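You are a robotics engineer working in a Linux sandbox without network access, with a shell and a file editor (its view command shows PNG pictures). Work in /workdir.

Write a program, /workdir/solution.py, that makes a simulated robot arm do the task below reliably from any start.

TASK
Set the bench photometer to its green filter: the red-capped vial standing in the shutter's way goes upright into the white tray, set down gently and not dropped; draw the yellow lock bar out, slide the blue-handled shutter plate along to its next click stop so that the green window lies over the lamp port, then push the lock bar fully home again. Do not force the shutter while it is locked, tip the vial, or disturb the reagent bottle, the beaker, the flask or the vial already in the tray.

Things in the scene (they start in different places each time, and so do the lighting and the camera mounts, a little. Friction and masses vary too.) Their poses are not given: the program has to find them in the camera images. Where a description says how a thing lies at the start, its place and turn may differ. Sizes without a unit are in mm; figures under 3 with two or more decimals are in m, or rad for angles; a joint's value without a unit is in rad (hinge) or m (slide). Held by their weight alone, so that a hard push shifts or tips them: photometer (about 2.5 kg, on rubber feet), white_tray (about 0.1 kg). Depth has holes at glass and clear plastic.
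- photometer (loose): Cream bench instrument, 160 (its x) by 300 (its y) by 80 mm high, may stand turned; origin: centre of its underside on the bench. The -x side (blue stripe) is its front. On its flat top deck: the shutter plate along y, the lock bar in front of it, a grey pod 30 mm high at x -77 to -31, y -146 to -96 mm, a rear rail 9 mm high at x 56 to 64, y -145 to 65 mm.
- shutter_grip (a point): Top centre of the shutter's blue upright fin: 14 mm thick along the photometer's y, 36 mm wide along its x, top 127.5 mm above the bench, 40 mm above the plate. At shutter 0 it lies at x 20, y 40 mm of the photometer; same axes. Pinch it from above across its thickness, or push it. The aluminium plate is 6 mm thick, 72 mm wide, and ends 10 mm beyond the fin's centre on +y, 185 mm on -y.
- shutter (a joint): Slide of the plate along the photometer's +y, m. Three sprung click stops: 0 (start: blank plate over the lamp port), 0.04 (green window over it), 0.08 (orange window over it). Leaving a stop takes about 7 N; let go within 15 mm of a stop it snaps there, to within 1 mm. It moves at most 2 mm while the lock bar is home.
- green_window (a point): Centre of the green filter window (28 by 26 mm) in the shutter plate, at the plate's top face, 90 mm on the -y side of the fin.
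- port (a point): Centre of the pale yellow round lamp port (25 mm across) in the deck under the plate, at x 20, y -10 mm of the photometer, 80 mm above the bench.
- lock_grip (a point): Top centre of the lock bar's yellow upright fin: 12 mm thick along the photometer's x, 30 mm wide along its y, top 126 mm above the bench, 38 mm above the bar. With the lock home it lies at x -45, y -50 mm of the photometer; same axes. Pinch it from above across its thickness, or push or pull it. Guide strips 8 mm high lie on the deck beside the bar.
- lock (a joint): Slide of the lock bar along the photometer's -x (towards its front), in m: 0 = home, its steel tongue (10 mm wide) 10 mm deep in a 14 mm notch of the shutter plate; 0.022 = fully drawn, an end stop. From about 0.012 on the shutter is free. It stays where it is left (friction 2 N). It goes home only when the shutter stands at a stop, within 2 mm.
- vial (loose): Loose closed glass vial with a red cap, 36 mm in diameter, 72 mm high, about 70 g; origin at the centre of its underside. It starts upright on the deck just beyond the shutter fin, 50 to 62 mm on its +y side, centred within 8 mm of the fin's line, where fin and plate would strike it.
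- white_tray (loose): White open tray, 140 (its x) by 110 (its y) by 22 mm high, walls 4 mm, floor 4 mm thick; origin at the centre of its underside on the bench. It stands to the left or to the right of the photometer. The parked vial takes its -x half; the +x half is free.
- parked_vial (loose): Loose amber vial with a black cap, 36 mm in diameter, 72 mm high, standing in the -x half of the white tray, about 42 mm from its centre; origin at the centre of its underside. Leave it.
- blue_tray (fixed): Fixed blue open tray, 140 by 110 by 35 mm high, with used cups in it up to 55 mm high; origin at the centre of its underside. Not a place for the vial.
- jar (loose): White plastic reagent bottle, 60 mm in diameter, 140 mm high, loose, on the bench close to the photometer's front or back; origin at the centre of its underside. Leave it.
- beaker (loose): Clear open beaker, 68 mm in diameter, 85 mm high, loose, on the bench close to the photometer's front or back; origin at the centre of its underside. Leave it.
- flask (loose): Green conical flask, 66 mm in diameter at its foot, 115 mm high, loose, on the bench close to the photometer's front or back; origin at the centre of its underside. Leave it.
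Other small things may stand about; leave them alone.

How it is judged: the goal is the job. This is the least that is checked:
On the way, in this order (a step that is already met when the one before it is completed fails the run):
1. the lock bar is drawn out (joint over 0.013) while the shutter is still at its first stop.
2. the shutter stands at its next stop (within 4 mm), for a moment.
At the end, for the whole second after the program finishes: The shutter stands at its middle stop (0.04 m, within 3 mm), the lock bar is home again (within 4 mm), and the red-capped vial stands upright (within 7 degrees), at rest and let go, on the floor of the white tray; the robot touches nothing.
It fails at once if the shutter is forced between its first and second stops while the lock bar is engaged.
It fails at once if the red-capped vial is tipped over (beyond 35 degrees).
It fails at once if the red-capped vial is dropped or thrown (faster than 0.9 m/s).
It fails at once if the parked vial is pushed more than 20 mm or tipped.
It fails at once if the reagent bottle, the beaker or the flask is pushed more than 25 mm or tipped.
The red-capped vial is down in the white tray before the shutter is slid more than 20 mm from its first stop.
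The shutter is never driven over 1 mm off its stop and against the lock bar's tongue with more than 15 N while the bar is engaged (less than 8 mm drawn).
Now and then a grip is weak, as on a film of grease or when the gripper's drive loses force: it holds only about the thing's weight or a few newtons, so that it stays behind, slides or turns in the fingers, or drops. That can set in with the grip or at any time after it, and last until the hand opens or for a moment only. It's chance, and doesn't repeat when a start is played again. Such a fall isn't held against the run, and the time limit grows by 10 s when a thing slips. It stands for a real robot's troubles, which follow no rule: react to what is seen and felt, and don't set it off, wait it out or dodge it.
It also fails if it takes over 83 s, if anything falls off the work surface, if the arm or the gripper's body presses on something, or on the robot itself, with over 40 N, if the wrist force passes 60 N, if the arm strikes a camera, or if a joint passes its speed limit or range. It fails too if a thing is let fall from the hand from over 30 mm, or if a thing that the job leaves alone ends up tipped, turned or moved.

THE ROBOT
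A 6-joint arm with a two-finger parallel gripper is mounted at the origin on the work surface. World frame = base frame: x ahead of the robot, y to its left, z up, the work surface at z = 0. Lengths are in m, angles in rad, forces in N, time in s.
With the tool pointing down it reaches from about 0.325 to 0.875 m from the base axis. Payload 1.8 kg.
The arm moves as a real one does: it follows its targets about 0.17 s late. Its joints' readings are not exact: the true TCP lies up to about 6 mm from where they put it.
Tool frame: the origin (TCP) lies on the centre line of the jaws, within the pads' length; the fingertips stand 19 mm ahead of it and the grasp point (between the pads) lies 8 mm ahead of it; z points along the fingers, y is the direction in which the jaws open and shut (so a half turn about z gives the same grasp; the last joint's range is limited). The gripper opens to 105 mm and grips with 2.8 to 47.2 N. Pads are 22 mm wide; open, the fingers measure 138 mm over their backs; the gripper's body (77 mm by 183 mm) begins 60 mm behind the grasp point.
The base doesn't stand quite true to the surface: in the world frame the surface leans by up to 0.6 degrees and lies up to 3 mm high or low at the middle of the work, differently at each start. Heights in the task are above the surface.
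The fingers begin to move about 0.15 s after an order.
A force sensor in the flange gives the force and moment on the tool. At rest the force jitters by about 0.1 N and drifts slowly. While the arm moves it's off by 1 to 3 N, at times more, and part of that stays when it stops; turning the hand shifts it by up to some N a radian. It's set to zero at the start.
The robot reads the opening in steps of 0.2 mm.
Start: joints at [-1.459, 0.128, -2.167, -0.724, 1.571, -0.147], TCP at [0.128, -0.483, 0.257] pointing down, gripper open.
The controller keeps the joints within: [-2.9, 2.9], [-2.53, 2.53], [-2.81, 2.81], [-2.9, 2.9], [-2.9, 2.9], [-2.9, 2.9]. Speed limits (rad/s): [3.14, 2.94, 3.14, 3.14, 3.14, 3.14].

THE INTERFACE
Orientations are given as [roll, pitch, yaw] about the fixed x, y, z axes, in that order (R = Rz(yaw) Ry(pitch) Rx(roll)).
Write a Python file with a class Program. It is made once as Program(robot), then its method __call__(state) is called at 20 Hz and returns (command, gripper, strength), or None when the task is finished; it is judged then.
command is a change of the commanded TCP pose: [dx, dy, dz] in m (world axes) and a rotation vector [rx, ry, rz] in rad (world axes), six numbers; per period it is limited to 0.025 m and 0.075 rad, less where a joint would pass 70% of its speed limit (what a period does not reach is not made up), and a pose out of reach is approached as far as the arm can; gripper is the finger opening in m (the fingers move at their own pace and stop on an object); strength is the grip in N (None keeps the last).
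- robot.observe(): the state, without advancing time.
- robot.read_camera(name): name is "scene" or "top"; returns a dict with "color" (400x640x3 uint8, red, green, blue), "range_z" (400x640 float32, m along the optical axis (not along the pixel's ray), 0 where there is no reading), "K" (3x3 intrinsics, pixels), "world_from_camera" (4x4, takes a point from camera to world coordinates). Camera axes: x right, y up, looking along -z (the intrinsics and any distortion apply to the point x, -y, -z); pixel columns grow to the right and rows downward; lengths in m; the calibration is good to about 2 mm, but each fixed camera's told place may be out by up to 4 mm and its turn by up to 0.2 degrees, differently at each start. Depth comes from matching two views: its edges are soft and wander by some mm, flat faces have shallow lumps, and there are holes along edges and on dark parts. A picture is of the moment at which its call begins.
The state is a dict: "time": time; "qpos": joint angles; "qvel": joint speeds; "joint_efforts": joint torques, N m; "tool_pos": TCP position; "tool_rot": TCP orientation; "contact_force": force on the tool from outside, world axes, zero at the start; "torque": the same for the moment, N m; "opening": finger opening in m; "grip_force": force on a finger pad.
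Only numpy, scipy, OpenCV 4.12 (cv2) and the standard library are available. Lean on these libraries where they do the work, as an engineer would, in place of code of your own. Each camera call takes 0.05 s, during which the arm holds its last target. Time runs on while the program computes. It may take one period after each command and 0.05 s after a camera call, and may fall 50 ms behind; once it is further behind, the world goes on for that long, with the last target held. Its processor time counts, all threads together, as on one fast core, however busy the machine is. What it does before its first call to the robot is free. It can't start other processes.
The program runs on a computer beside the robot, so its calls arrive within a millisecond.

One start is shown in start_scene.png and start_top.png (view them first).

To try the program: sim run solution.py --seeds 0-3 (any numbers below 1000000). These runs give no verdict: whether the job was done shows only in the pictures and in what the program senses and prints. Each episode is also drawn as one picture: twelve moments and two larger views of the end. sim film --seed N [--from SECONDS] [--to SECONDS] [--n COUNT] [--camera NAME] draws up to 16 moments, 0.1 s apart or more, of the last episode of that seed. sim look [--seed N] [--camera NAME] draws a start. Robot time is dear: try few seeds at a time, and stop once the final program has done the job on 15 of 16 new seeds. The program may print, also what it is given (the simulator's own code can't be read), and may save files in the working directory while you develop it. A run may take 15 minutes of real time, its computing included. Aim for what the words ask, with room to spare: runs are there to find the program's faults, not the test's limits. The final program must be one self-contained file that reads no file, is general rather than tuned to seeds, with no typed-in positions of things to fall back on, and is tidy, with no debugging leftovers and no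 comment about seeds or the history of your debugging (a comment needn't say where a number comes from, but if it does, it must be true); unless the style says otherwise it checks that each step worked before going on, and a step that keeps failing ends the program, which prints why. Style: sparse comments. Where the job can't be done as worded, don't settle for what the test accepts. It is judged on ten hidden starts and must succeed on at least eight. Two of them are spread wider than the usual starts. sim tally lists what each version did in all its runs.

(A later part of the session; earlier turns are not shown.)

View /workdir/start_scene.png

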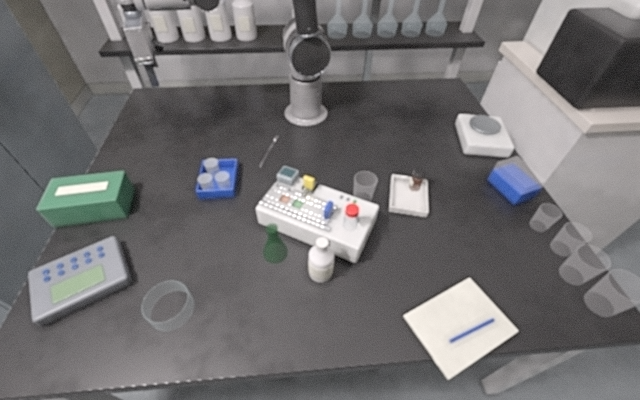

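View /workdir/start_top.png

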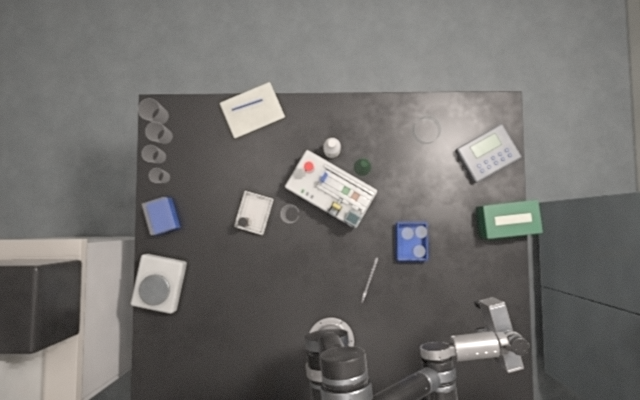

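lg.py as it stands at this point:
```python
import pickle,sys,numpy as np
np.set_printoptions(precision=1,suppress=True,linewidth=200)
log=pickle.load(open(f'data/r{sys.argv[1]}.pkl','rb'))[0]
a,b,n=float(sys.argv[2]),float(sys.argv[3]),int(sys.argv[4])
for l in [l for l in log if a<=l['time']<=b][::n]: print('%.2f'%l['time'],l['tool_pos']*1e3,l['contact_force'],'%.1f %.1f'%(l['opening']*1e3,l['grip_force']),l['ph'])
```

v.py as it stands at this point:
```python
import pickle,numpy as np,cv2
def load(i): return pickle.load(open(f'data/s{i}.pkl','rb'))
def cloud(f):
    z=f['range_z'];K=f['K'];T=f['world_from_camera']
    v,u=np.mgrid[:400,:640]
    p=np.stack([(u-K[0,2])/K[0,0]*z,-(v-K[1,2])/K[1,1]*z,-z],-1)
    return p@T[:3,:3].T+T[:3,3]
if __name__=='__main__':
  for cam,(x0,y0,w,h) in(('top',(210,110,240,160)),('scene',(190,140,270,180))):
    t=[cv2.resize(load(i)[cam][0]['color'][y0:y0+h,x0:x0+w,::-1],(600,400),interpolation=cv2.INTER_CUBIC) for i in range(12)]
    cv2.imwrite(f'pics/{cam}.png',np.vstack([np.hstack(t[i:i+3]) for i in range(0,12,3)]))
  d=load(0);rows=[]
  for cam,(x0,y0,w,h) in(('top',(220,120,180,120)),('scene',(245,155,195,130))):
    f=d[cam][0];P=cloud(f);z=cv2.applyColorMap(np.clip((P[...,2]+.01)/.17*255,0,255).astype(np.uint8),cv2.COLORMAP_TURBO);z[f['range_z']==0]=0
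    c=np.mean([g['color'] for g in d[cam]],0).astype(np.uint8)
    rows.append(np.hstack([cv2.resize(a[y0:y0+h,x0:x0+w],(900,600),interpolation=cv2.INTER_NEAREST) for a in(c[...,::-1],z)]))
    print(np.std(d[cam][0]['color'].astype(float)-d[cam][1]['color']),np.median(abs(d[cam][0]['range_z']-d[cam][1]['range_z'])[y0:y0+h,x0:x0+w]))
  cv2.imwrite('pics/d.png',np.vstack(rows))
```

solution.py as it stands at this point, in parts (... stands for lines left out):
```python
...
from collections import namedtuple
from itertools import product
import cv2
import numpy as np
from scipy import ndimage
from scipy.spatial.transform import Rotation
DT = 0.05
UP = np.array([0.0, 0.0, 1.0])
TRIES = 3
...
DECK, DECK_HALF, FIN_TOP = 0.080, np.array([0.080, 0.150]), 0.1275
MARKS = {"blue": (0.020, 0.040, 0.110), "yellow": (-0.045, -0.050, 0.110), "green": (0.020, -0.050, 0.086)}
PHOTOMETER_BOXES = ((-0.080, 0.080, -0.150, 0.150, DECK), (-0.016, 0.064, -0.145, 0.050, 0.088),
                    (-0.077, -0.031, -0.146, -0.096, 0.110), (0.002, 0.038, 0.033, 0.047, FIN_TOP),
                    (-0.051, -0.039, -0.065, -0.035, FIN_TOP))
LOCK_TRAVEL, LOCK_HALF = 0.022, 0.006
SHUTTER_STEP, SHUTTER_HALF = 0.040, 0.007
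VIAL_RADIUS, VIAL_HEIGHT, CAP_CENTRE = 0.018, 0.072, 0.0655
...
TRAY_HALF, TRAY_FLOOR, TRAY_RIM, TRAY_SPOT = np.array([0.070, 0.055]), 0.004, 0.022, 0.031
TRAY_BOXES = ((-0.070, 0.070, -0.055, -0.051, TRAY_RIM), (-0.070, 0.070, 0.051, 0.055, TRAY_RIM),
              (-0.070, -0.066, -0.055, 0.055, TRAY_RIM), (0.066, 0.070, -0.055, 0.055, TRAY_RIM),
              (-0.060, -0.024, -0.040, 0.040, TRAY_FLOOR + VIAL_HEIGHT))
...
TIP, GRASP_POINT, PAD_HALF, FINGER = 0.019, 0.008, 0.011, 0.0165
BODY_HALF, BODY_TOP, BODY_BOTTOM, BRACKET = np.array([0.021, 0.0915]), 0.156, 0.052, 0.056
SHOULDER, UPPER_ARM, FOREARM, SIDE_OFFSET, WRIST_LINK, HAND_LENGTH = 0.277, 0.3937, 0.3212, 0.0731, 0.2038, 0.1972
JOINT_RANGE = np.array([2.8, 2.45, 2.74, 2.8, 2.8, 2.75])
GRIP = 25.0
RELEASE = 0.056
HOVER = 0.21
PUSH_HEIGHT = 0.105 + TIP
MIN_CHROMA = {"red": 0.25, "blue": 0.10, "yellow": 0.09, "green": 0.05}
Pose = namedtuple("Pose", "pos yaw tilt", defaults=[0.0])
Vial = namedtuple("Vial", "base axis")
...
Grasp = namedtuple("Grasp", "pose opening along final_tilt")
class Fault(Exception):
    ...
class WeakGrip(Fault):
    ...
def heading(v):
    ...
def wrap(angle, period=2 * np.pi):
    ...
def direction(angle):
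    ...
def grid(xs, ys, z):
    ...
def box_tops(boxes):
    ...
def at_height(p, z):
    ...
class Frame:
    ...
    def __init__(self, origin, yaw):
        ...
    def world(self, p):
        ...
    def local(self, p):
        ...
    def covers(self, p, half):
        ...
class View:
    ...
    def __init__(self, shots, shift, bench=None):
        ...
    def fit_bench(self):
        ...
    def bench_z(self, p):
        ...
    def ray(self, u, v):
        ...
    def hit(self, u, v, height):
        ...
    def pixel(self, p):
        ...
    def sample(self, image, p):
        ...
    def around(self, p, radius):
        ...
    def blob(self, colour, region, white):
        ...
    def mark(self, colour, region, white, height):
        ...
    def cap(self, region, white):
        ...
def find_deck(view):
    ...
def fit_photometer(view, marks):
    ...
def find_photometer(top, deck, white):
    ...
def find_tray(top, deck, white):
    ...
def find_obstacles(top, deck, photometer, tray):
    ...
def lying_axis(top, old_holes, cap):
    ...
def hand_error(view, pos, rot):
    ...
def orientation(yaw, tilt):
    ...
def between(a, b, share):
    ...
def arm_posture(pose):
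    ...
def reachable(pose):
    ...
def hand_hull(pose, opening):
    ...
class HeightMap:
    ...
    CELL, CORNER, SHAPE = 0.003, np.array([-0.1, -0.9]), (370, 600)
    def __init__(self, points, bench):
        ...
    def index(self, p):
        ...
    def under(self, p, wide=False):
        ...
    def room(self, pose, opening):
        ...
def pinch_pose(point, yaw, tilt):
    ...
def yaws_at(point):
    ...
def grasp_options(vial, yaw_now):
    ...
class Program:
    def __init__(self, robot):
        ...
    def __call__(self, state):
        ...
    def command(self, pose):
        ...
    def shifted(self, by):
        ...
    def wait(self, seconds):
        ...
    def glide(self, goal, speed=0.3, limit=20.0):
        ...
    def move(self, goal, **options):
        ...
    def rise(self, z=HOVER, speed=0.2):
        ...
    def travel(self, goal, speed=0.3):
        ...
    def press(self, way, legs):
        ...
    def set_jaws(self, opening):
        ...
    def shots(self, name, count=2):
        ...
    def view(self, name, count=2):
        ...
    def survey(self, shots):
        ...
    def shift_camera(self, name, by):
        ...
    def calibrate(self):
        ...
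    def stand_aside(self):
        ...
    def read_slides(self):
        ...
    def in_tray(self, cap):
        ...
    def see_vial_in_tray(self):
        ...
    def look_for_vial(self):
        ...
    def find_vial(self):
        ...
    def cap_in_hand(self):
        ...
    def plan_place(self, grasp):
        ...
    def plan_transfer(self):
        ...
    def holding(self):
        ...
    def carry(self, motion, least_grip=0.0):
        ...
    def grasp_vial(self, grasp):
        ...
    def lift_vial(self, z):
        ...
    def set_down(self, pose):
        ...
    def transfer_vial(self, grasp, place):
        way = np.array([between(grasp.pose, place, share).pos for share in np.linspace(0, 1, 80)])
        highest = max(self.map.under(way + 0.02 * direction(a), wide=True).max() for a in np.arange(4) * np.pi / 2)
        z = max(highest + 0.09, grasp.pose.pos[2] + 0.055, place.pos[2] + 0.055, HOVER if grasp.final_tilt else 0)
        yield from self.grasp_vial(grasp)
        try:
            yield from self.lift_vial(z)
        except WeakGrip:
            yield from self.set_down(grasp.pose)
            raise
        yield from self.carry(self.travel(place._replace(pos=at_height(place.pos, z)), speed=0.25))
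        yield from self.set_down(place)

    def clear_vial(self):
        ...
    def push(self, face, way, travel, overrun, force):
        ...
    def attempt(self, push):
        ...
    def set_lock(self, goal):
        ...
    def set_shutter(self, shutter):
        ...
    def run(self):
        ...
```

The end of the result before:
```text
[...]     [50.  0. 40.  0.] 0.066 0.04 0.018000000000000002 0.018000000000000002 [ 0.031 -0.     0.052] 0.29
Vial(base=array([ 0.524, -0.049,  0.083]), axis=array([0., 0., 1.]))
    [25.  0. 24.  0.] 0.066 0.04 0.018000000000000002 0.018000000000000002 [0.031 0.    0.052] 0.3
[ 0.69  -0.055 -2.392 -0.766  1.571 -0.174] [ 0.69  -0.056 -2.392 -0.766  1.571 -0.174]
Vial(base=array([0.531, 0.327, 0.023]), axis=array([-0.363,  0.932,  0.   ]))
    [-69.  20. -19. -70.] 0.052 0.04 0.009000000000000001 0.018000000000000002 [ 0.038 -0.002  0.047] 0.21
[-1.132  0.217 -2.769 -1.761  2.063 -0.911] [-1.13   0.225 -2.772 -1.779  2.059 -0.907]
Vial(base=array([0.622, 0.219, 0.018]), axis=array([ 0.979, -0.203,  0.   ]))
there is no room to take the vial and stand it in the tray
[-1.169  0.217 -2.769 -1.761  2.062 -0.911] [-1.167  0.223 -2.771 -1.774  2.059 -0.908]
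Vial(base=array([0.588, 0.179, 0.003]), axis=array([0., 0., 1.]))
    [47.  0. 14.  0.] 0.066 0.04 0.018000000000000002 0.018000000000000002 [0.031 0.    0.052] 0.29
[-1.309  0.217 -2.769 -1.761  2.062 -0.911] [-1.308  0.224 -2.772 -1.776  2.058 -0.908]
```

```bash
cd /workdir; cat > inj.py <<'E'
_Q=Program
class Program(_Q):
    done=0
    def __call__(s,st):
        out=super().__call__(st)
        if out is None: return out
        ph=s._log[-1]['ph']
        if s.done==0 and s.holding() and st['grip_force']>20:
            y0=s.vial.base[1]; y1=s.tray.origin[1]
            if MODE=='drop' and (s.pose.pos[1]-y0)/(y1-y0)>SH: s.done=1; s.t1=st['time']
            if MODE=='weak' and s.pose.pos[2]>s.vial.base[2]+.085: s.done=1; s.t1=st['time']
        if s.done==1:
            if MODE=='drop':
                if st['time']<s.t1+.35: return out[0],0.045,out[2]
                s.done=2
            else:
                if s.opening==0: return out[0],out[1],2.8
                s.done=2
        return out
E
inj(){ (cat solution.py hook.py; echo "MODE='$1';SH=$2"; cat inj.py) > dbg.py; sim run dbg.py --seeds $3; }; inj drop 0.4 4-4; inj weak 0 9-9
```

```text
seed 4: stopped at 80.28 s: the program stopped with an error, or used up its computing time (80.28 s, 0.53 s of it while the program computed)
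  peaks (forces smoothed over 0.04 s; joint_speed as a share of its limit): {'wrist_N': 11.57, 'joint_speed': 0.39}
  printed:
    Traceback (most recent call last):
      File "/workdir/dbg.py", line 832, in __call__
        out=super().__call__(st)
      File "/workdir/dbg.py", line 815, in __call__
        _pk.dump((s._log,s._r.pics,{a:getattr(s,a,None) for a in('shift','bench','white')},[(f.origin,f.yaw) for f in(s.photometer,s.tray)]),open('/workdir/data/r%d.pkl'%k,'wb'))
        ~~~~~~~~^^^^^^^^^^^^^^^^^^^^^^^^^^^^^^^^^^^^^^^^^^^^^^^^^^^^^^^^^^^^^^^^^^^^^^^^^^^^^^^^^^^^^^^^^^^^^^^^^^^^^^^^^^^^^^^^^^^^^^^^^^^^^^^^^^^^^^^^^^^^^^^^^^^^^^^^^^^^^^^^^^
    OSError: [Errno 27] File too large
    hand error [-2.9305 -1.2923  5.3375]
    plan [25.  0. 21.  0.] 0.066 0.04 0.018000000000000002 0.018000000000000002
    cap_in_hand 15.1
    cap_in_hand 15.9
    Looking for the vial again: the vial slipped from the fingers
    vial Vial(base=array([0.6809, 0.3653, 0.0165]), axis=array([-0.4547,  0.8906,  0.    ])) 14.4
    vial Vial(base=array([0.6823, 0.3658, 0.0165]), axis=array([-0.4687,  0.8833,  0.    ])) 14.9
    plan [118. -45. 151.  45.] 0.066 0.04 0.018000000000000002 0.018000000000000002
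    cap_in_hand 20.9
    Looking for the vial again: the grip on the vial went weak
    vial Vial(base=array([0.6851, 0.3654, 0.0164]), axis=array([-0.4642,  0.8857,  0.    ])) 32.3
    vial Vial(base=array([0.6852, 0.3655, 0.0164]), axis=array([-0.468 ,  0.8837,  0.    ])) 32.8
    plan [118. -45. 151.  45.] 0.066 0.04 0.018000000000000002 0.018000000000000002
    cap_in_hand 20.7
    cap_in_hand 19.5
    in tray [27.8495  2.0725 69.1428]
    push [-0.9, 20.2, 1.6]
    push [None, 21.4, 41.4]
    push [0.3, 0.0, 39.6]
    Done: vial in the tray, green filter set, lock home.
    log 48924 t 80.175
seed 4 drawn, picture: /workdir/pics/film_32_4.png
1 run
seed 9: ran (57.13 s, 0.63 s of it while the program computed)
  peaks (forces smoothed over 0.04 s; joint_speed as a share of its limit): {'wrist_N': 11.13, 'joint_speed': 0.34}
  printed:
    hand error [-1.4251 -0.6425  3.1876]
    plan [52.  0. 11.  0.] 0.066 0.04 0.018000000000000002 0.018000000000000002
    cap_in_hand 12.3
    cap_in_hand 14.4
    Looking for the vial again: the grip on the vial went weak
    vial Vial(base=array([0.5066, 0.2047, 0.0773]), axis=array([0., 0., 1.])) 15.3
    vial Vial(base=array([0.5066, 0.2047, 0.0773]), axis=array([0., 0., 1.])) 15.8
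    in tray [-175.6016  548.1146  144.5165]
    plan [52.  0. 11.  0.] 0.066 0.04 0.018000000000000002 0.018000000000000002
    cap_in_hand 12.7
    cap_in_hand 15.2
    in tray [29.884  -1.5622 69.2863]
    push [0.2, 22.0, 0.8]
    push [None, 22.0, 41.0]
    push [0.4, 1.4, 41.5]
    Done: vial in the tray, green filter set, lock home.
    log 41911 t 55.675
seed 9 drawn, picture: /workdir/pics/film_33_9.png
1 run
```

```bash
cd /workdir; sim film --seed 4 --from 18 --to 56 --n 16; python3 - <<'E'
import pickle
f=open('data/r48924.pkl','rb')
E
python3 lg.py 41911 8 16 4
```

View /workdir/pics/film_32_4.png

```text
picture: /workdir/pics/part_1_4.png
8.00 [505.7 204.6 126.4] [-4.2  3.6 -0.1] 65.9 0.0 clear_vial/transfer_vial/grasp_vial/move/wait
8.20 [505.9 204.6 126.5] [-4.4  3.6 -0.4] 65.9 0.0 clear_vial/transfer_vial/grasp_vial/set_jaws/wait
8.40 [506.  204.6 126.5] [-4.1  3.8 -0.4] 54.3 0.0 clear_vial/transfer_vial/grasp_vial/set_jaws/wait
8.60 [506.  204.6 126.5] [-4.1  3.6 -0. ] 35.6 25.0 clear_vial/transfer_vial/lift_vial/carry
8.85 [505.9 204.6 126.5] [-4.3  3.7 -0.1] 35.6 25.0 clear_vial/transfer_vial/lift_vial/carry
9.05 [502.5 203.8 132.5] [-4.   3.1 -2.4] 35.6 25.0 clear_vial/transfer_vial/lift_vial/carry
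9.25 [504.6 204.3 149. ] [-4.4  3.3 -0.8] 35.6 25.0 clear_vial/transfer_vial/lift_vial/carry
9.45 [505.2 204.5 150.9] [-4.5  3.7 -1.6] 35.6 25.0 clear_vial/transfer_vial/lift_vial/carry
9.70 [505.2 204.3 151.1] [-4.1  3.8 -1.5] 35.6 25.0 clear_vial/transfer_vial/lift_vial/carry
9.90 [506.  204.5 162.4] [-3.6  3.4 -0.1] 36.0 2.8 clear_vial/transfer_vial/set_down/carry
10.10 [506.1 204.5 165.7] [-4.3  3.6 -1.2] 36.0 2.8 clear_vial/transfer_vial/set_down/carry
10.30 [506.  204.5 165.2] [-4.   3.3 -1.2] 36.0 2.8 clear_vial/transfer_vial/set_down/carry
10.50 [508.  205.  160.3] [-4.6  3.6 -1.2] 36.0 2.8 clear_vial/transfer_vial/set_down/carry
10.70 [507.4 204.8 153.6] [-4.2  3.6 -1.3] 36.0 2.8 clear_vial/transfer_vial/set_down/carry
10.90 [506.4 204.6 147.8] [-3.8  3.4 -0.7] 36.0 2.8 clear_vial/transfer_vial/set_down/carry
11.10 [506.  204.5 142.5] [-4.2  3.7 -0.7] 36.0 2.8 clear_vial/transfer_vial/set_down/carry
11.30 [505.9 204.5 137.4] [-4.2  3.4 -0.7] 36.0 2.8 clear_vial/transfer_vial/set_down/carry
11.50 [505.8 204.4 132.6] [-4.4  3.1 -0.8] 36.0 2.8 clear_vial/transfer_vial/set_down/carry
11.70 [505.9 204.5 130.7] [-4.2  3.2 -1.1] 36.0 2.8 clear_vial/transfer_vial/set_down/carry
11.90 [505.9 204.5 129.3] [-4.5  3.3 -1. ] 36.0 2.8 clear_vial/transfer_vial/set_down/carry
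12.10 [505.9 204.5 127.5] [-4.2  3.3 -0.7] 36.0 2.8 clear_vial/transfer_vial/set_down/carry
12.30 [506.3 204.6 126.4] [-4.6  3.5  3.5] 36.0 2.8 clear_vial/transfer_vial/set_down/set_jaws/wait
12.50 [506.3 204.6 126.2] [-4.4  3.5 -0.6] 39.6 0.0 clear_vial/transfer_vial/set_down/set_jaws/wait
12.70 [506.3 204.6 126.3] [-3.9  3.2  0.3] 55.7 0.0 clear_vial/transfer_vial/set_down/set_jaws/wait
12.90 [505.5 204.4 125.4] [-4.4  3.4  0.3] 56.1 0.0 clear_vial/transfer_vial/set_down/rise/glide
13.10 [503.6 203.9 129.2] [-4.4  4.  -0.9] 56.1 0.0 clear_vial/transfer_vial/set_down/rise/glide
13.30 [501.5 203.3 151.8] [-4.3  3.1  0. ] 56.1 0.0 clear_vial/transfer_vial/set_down/rise/glide
13.50 [502.4 203.6 184.4] [-4.3  3.4 -0.8] 56.1 0.0 clear_vial/transfer_vial/set_down/rise/glide
13.70 [503.2 203.8 206.4] [-4.   3.8 -0.1] 56.1 0.0 clear_vial/find_vial/stand_aside/travel/move/glide
13.90 [498.7 213.2 211.4] [-3.7  2.1 -0.8] 56.1 0.0 clear_vial/find_vial/stand_aside/travel/move/glide
14.10 [474.6 243.6 218.8] [-4.3  4.2  0.5] 56.1 0.0 clear_vial/find_vial/stand_aside/travel/move/glide
14.30 [431.8 283.  226.4] [-4.8  3.7 -0.9] 56.1 0.0 clear_vial/find_vial/stand_aside/travel/move/glide
14.50 [378.7 320.9 235.1] [-3.9  3.2 -1.3] 56.1 0.0 clear_vial/find_vial/stand_aside/travel/move/glide
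14.70 [324.9 349.4 243.5] [-3.9  3.3 -0.1] 56.1 0.0 clear_vial/find_vial/stand_aside/travel/move/glide
14.90 [281.1 366.4 250.3] [-4.2  3.5  0.8] 56.1 0.0 clear_vial/find_vial/stand_aside/travel/move/glide
15.10 [257.6 372.4 252.8] [-4.7  4.3 -0.4] 56.1 0.0 clear_vial/find_vial/stand_aside/travel/move/wait
15.30 [253.6 372.1 251.2] [-4.1  3.3 -0.2] 56.1 0.0 clear_vial/find_vial/wait
15.70 [253.2 371.6 250.5] [-4.5  3.4 -0.3] 56.1 0.0 clear_vial/find_vial/wait
```

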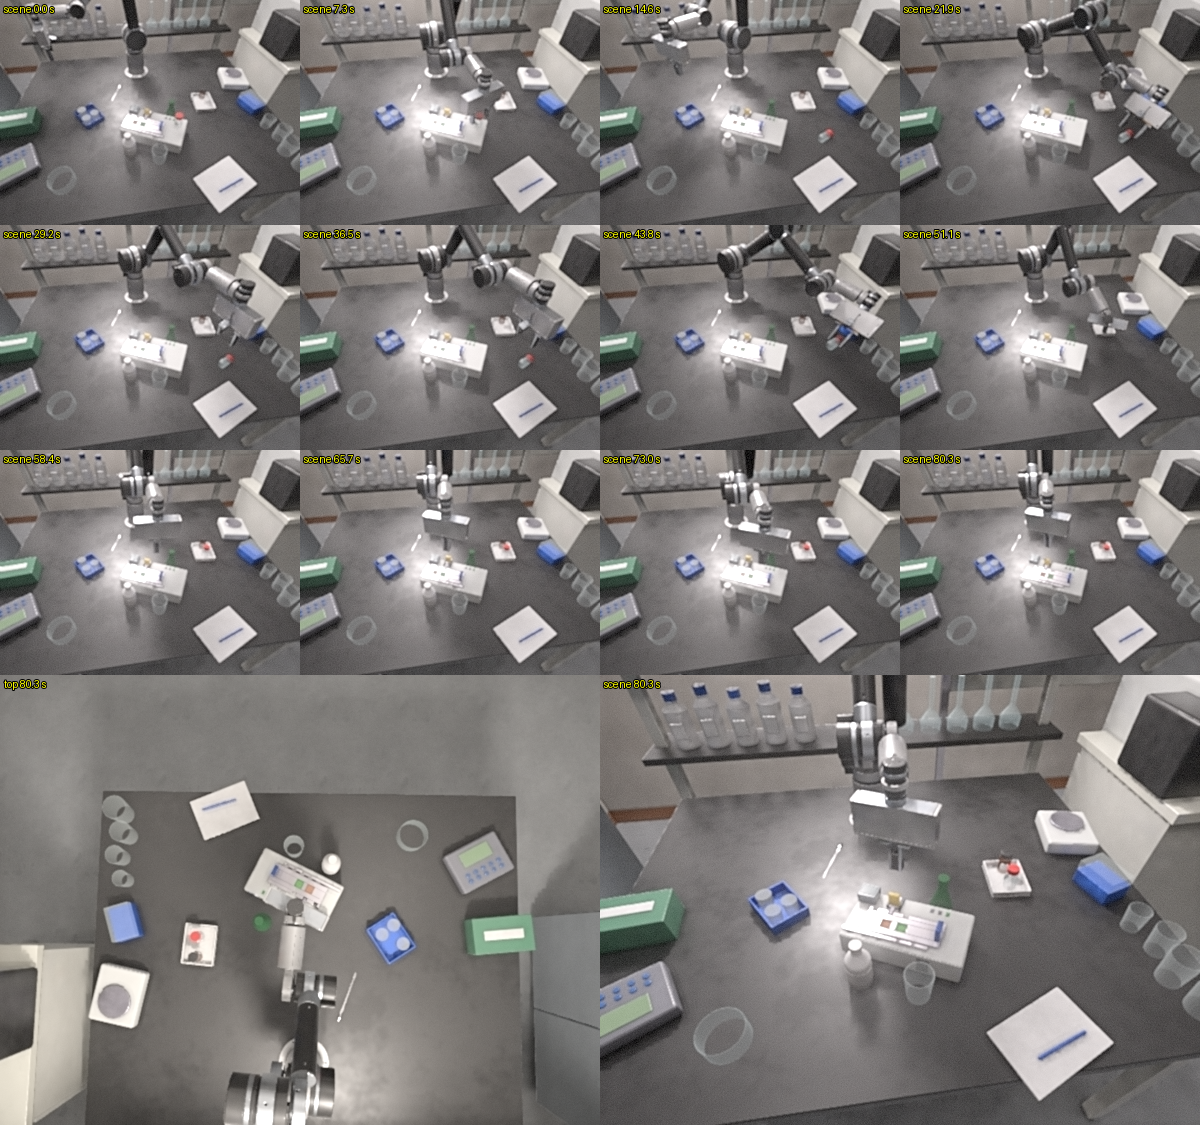

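```bash
cd /workdir; sed -i 's/way + 0.02 \* direction(a), wide=True).max() for a in np.arange(4) \* np.pi \/ 2)/way + 0.03 * direction(a), wide=True).max() for a in np.arange(8) * np.pi \/ 4)/' solution.py
sed -i 's/_pk.dump((s._log,s._r.pics,/_pk.dump((s._log,s._r.pics[:6]+s._r.pics[-8:],/' hook.py
cat >> inj.py <<'E'
if MODE=='grease':
  class Program(_Q):
    done=0
    def __call__(s,st):
        if s.done==0 and s.holding() and st['grip_force']>20: s.done=1
        if s.done==1: st=dict(st,grip_force=25.)
        out=super().__call__(st)
        if s.done==1:
            if s.opening==0: return out[0],0.037,out[2]
            s.done=2
        return out
E
inj(){ (sed '/^        yield from self.set_lock(LOCK_TRAVEL)/i\        return' solution.py; cat hook.py; echo "MODE='$1';SH=$2"; cat inj.py) > dbg.py; sim run dbg.py --seeds $3; }; inj grease 0 13-13; inj drop 0.7 14-15
```

```text
seed 13: ran (32.52 s, 0.62 s of it while the program computed)
  peaks (forces smoothed over 0.04 s; joint_speed as a share of its limit): {'wrist_N': 3.75, 'joint_speed': 0.21}
  printed:
    hand error [-1.9366 -2.2312  3.1675]
    plan [44.  0. 16.  0.] 0.066 0.04 0.018000000000000002 0.018000000000000002
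    cap_in_hand 18.0
    cap_in_hand -1.3
    Looking for the vial again: the vial slides in the fingers
    vial Vial(base=array([0.5867, 0.0376, 0.0778]), axis=array([0., 0., 1.])) 14.7667
    vial Vial(base=array([0.5867, 0.0375, 0.0778]), axis=array([0., 0., 1.])) 15.2667
    in tray [-55.2448 395.7314 145.9771]
    plan [44.  0. 16.  0.] 0.066 0.04 0.018000000000000002 0.018000000000000002
    cap_in_hand 17.9
    cap_in_hand 17.5
    in tray [32.0192 -1.9059 69.7506]
    log 57701 t 31.1167
seed 13 drawn, picture: /workdir/pics/film_34_13.png
1 run
seed 14: ran (16.52 s, 0.62 s of it while the program computed)
  peaks (forces smoothed over 0.04 s; joint_speed as a share of its limit): {'wrist_N': 1.45, 'joint_speed': 0.26}
  printed:
    hand error [-1.1582 -0.0187  2.737 ]
    plan [29.  0. 27.  0.] 0.066 0.04 0.018000000000000002 0.018000000000000002
    cap_in_hand 15.9
    cap_in_hand 14.8
    Looking for the vial again: the vial slipped from the fingers
    vial Vial(base=array([ 0.6861, -0.4828,  0.0187]), axis=array([-0.964 , -0.2657,  0.    ])) 14.025
    vial Vial(base=array([ 0.6882, -0.4965,  0.0188]), axis=array([-0.9598, -0.2808,  0.    ])) 14.525
    Stopped: the red-capped vial is not in sight
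    log 44101 t 15.025
seed 15: ran (17.62 s, 0.33 s of it while the program computed)
  peaks (forces smoothed over 0.04 s; joint_speed as a share of its limit): {'wrist_N': 1.2, 'joint_speed': 0.29}
  printed:
    hand error [-0.9007 -2.7463  1.5323]
    plan [33.  0. 32.  0.] 0.066 0.04 0.018000000000000002 0.018000000000000002
    cap_in_hand 19.9
    cap_in_hand 20.2
    Looking for the vial again: the vial slipped from the fingers
    vial Vial(base=array([0.8391, 0.2885, 0.0293]), axis=array([0.9457, 0.3251, 0.    ])) 15.625
    vial Vial(base=array([0.8392, 0.288 , 0.0293]), axis=array([0.9435, 0.3313, 0.    ])) 16.125
    Stopped: there is no room to take the vial and stand it in the tray
    log 29502 t 16.125
seed 14 drawn, picture: /workdir/pics/film_36_14.png
seed 15 drawn, picture: /workdir/pics/film_36_15.png
2 run
```

View /workdir/pics/film_36_14.png

View /workdir/pics/film_36_15.png

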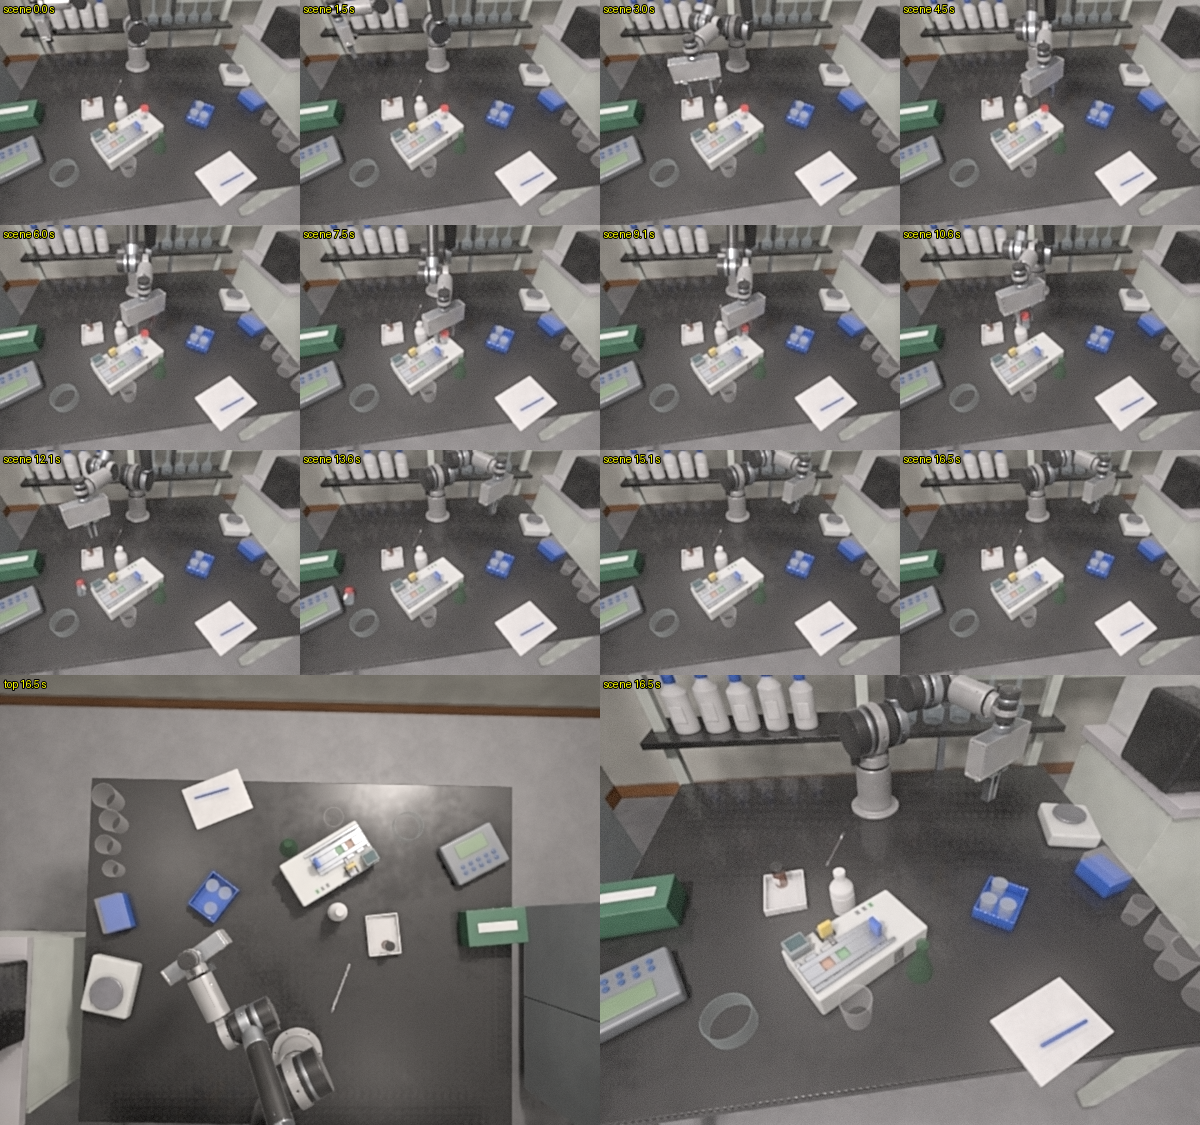

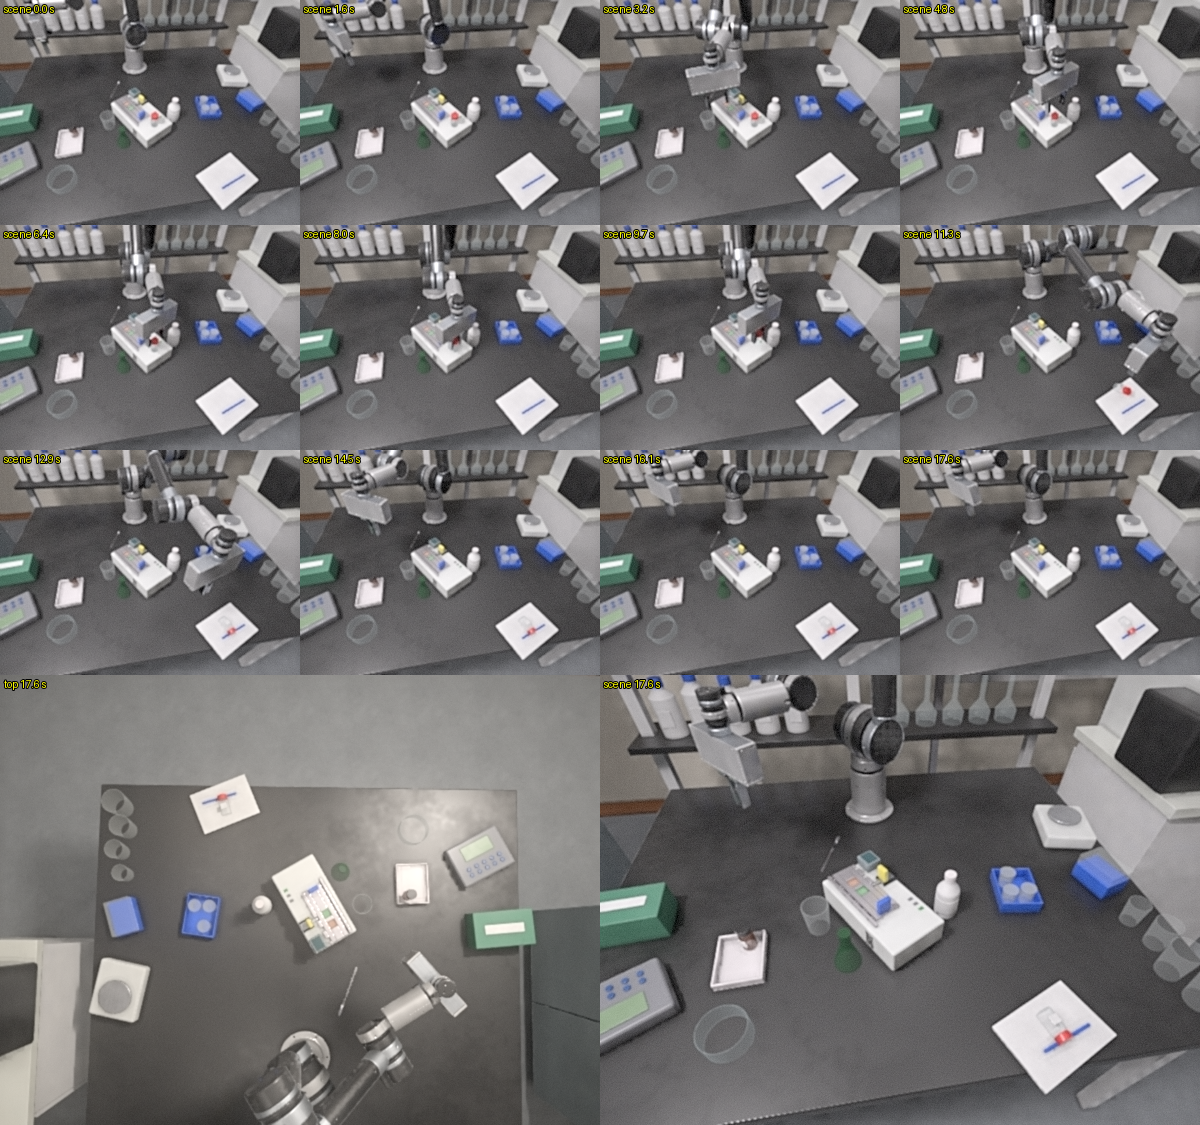

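```bash
cd /workdir; python3 - <<'E'
import pickle
for k,n in((57701,12),(44101,13),(29502,14)):
    pics=pickle.load(open(f'data/r{k}.pkl','rb'))[1]
    pickle.dump({c:[f for t,m,f in pics[:6] if m==c] for c in('top','scene')},open(f'data/s{n}.pkl','wb'))
from v import *
import solution as S
rows=[]
for i in(14,1,11):
    d=load(i);top=S.View(d['top'],np.zeros(3));deck,white=S.find_deck(top);print(white)
    z=cv2.applyColorMap(np.clip((top.height+.01)/.09*255,0,255).astype(np.uint8),cv2.COLORMAP_TURBO);z[~top.valid]=0
    rows.append(np.hstack([cv2.resize(a[70:260,190:490],None,fx=3,fy=3,interpolation=0) for a in(top.color.astype(np.uint8)[...,::-1],z)]))
cv2.imwrite('pics/d.png',np.vstack(rows))
E
```

View /workdir/pics/d.png

```text
[240.      231.66667 225.     ]
[215.33333 212.66667 202.66667]
[211.33333 205.      196.33333]
```

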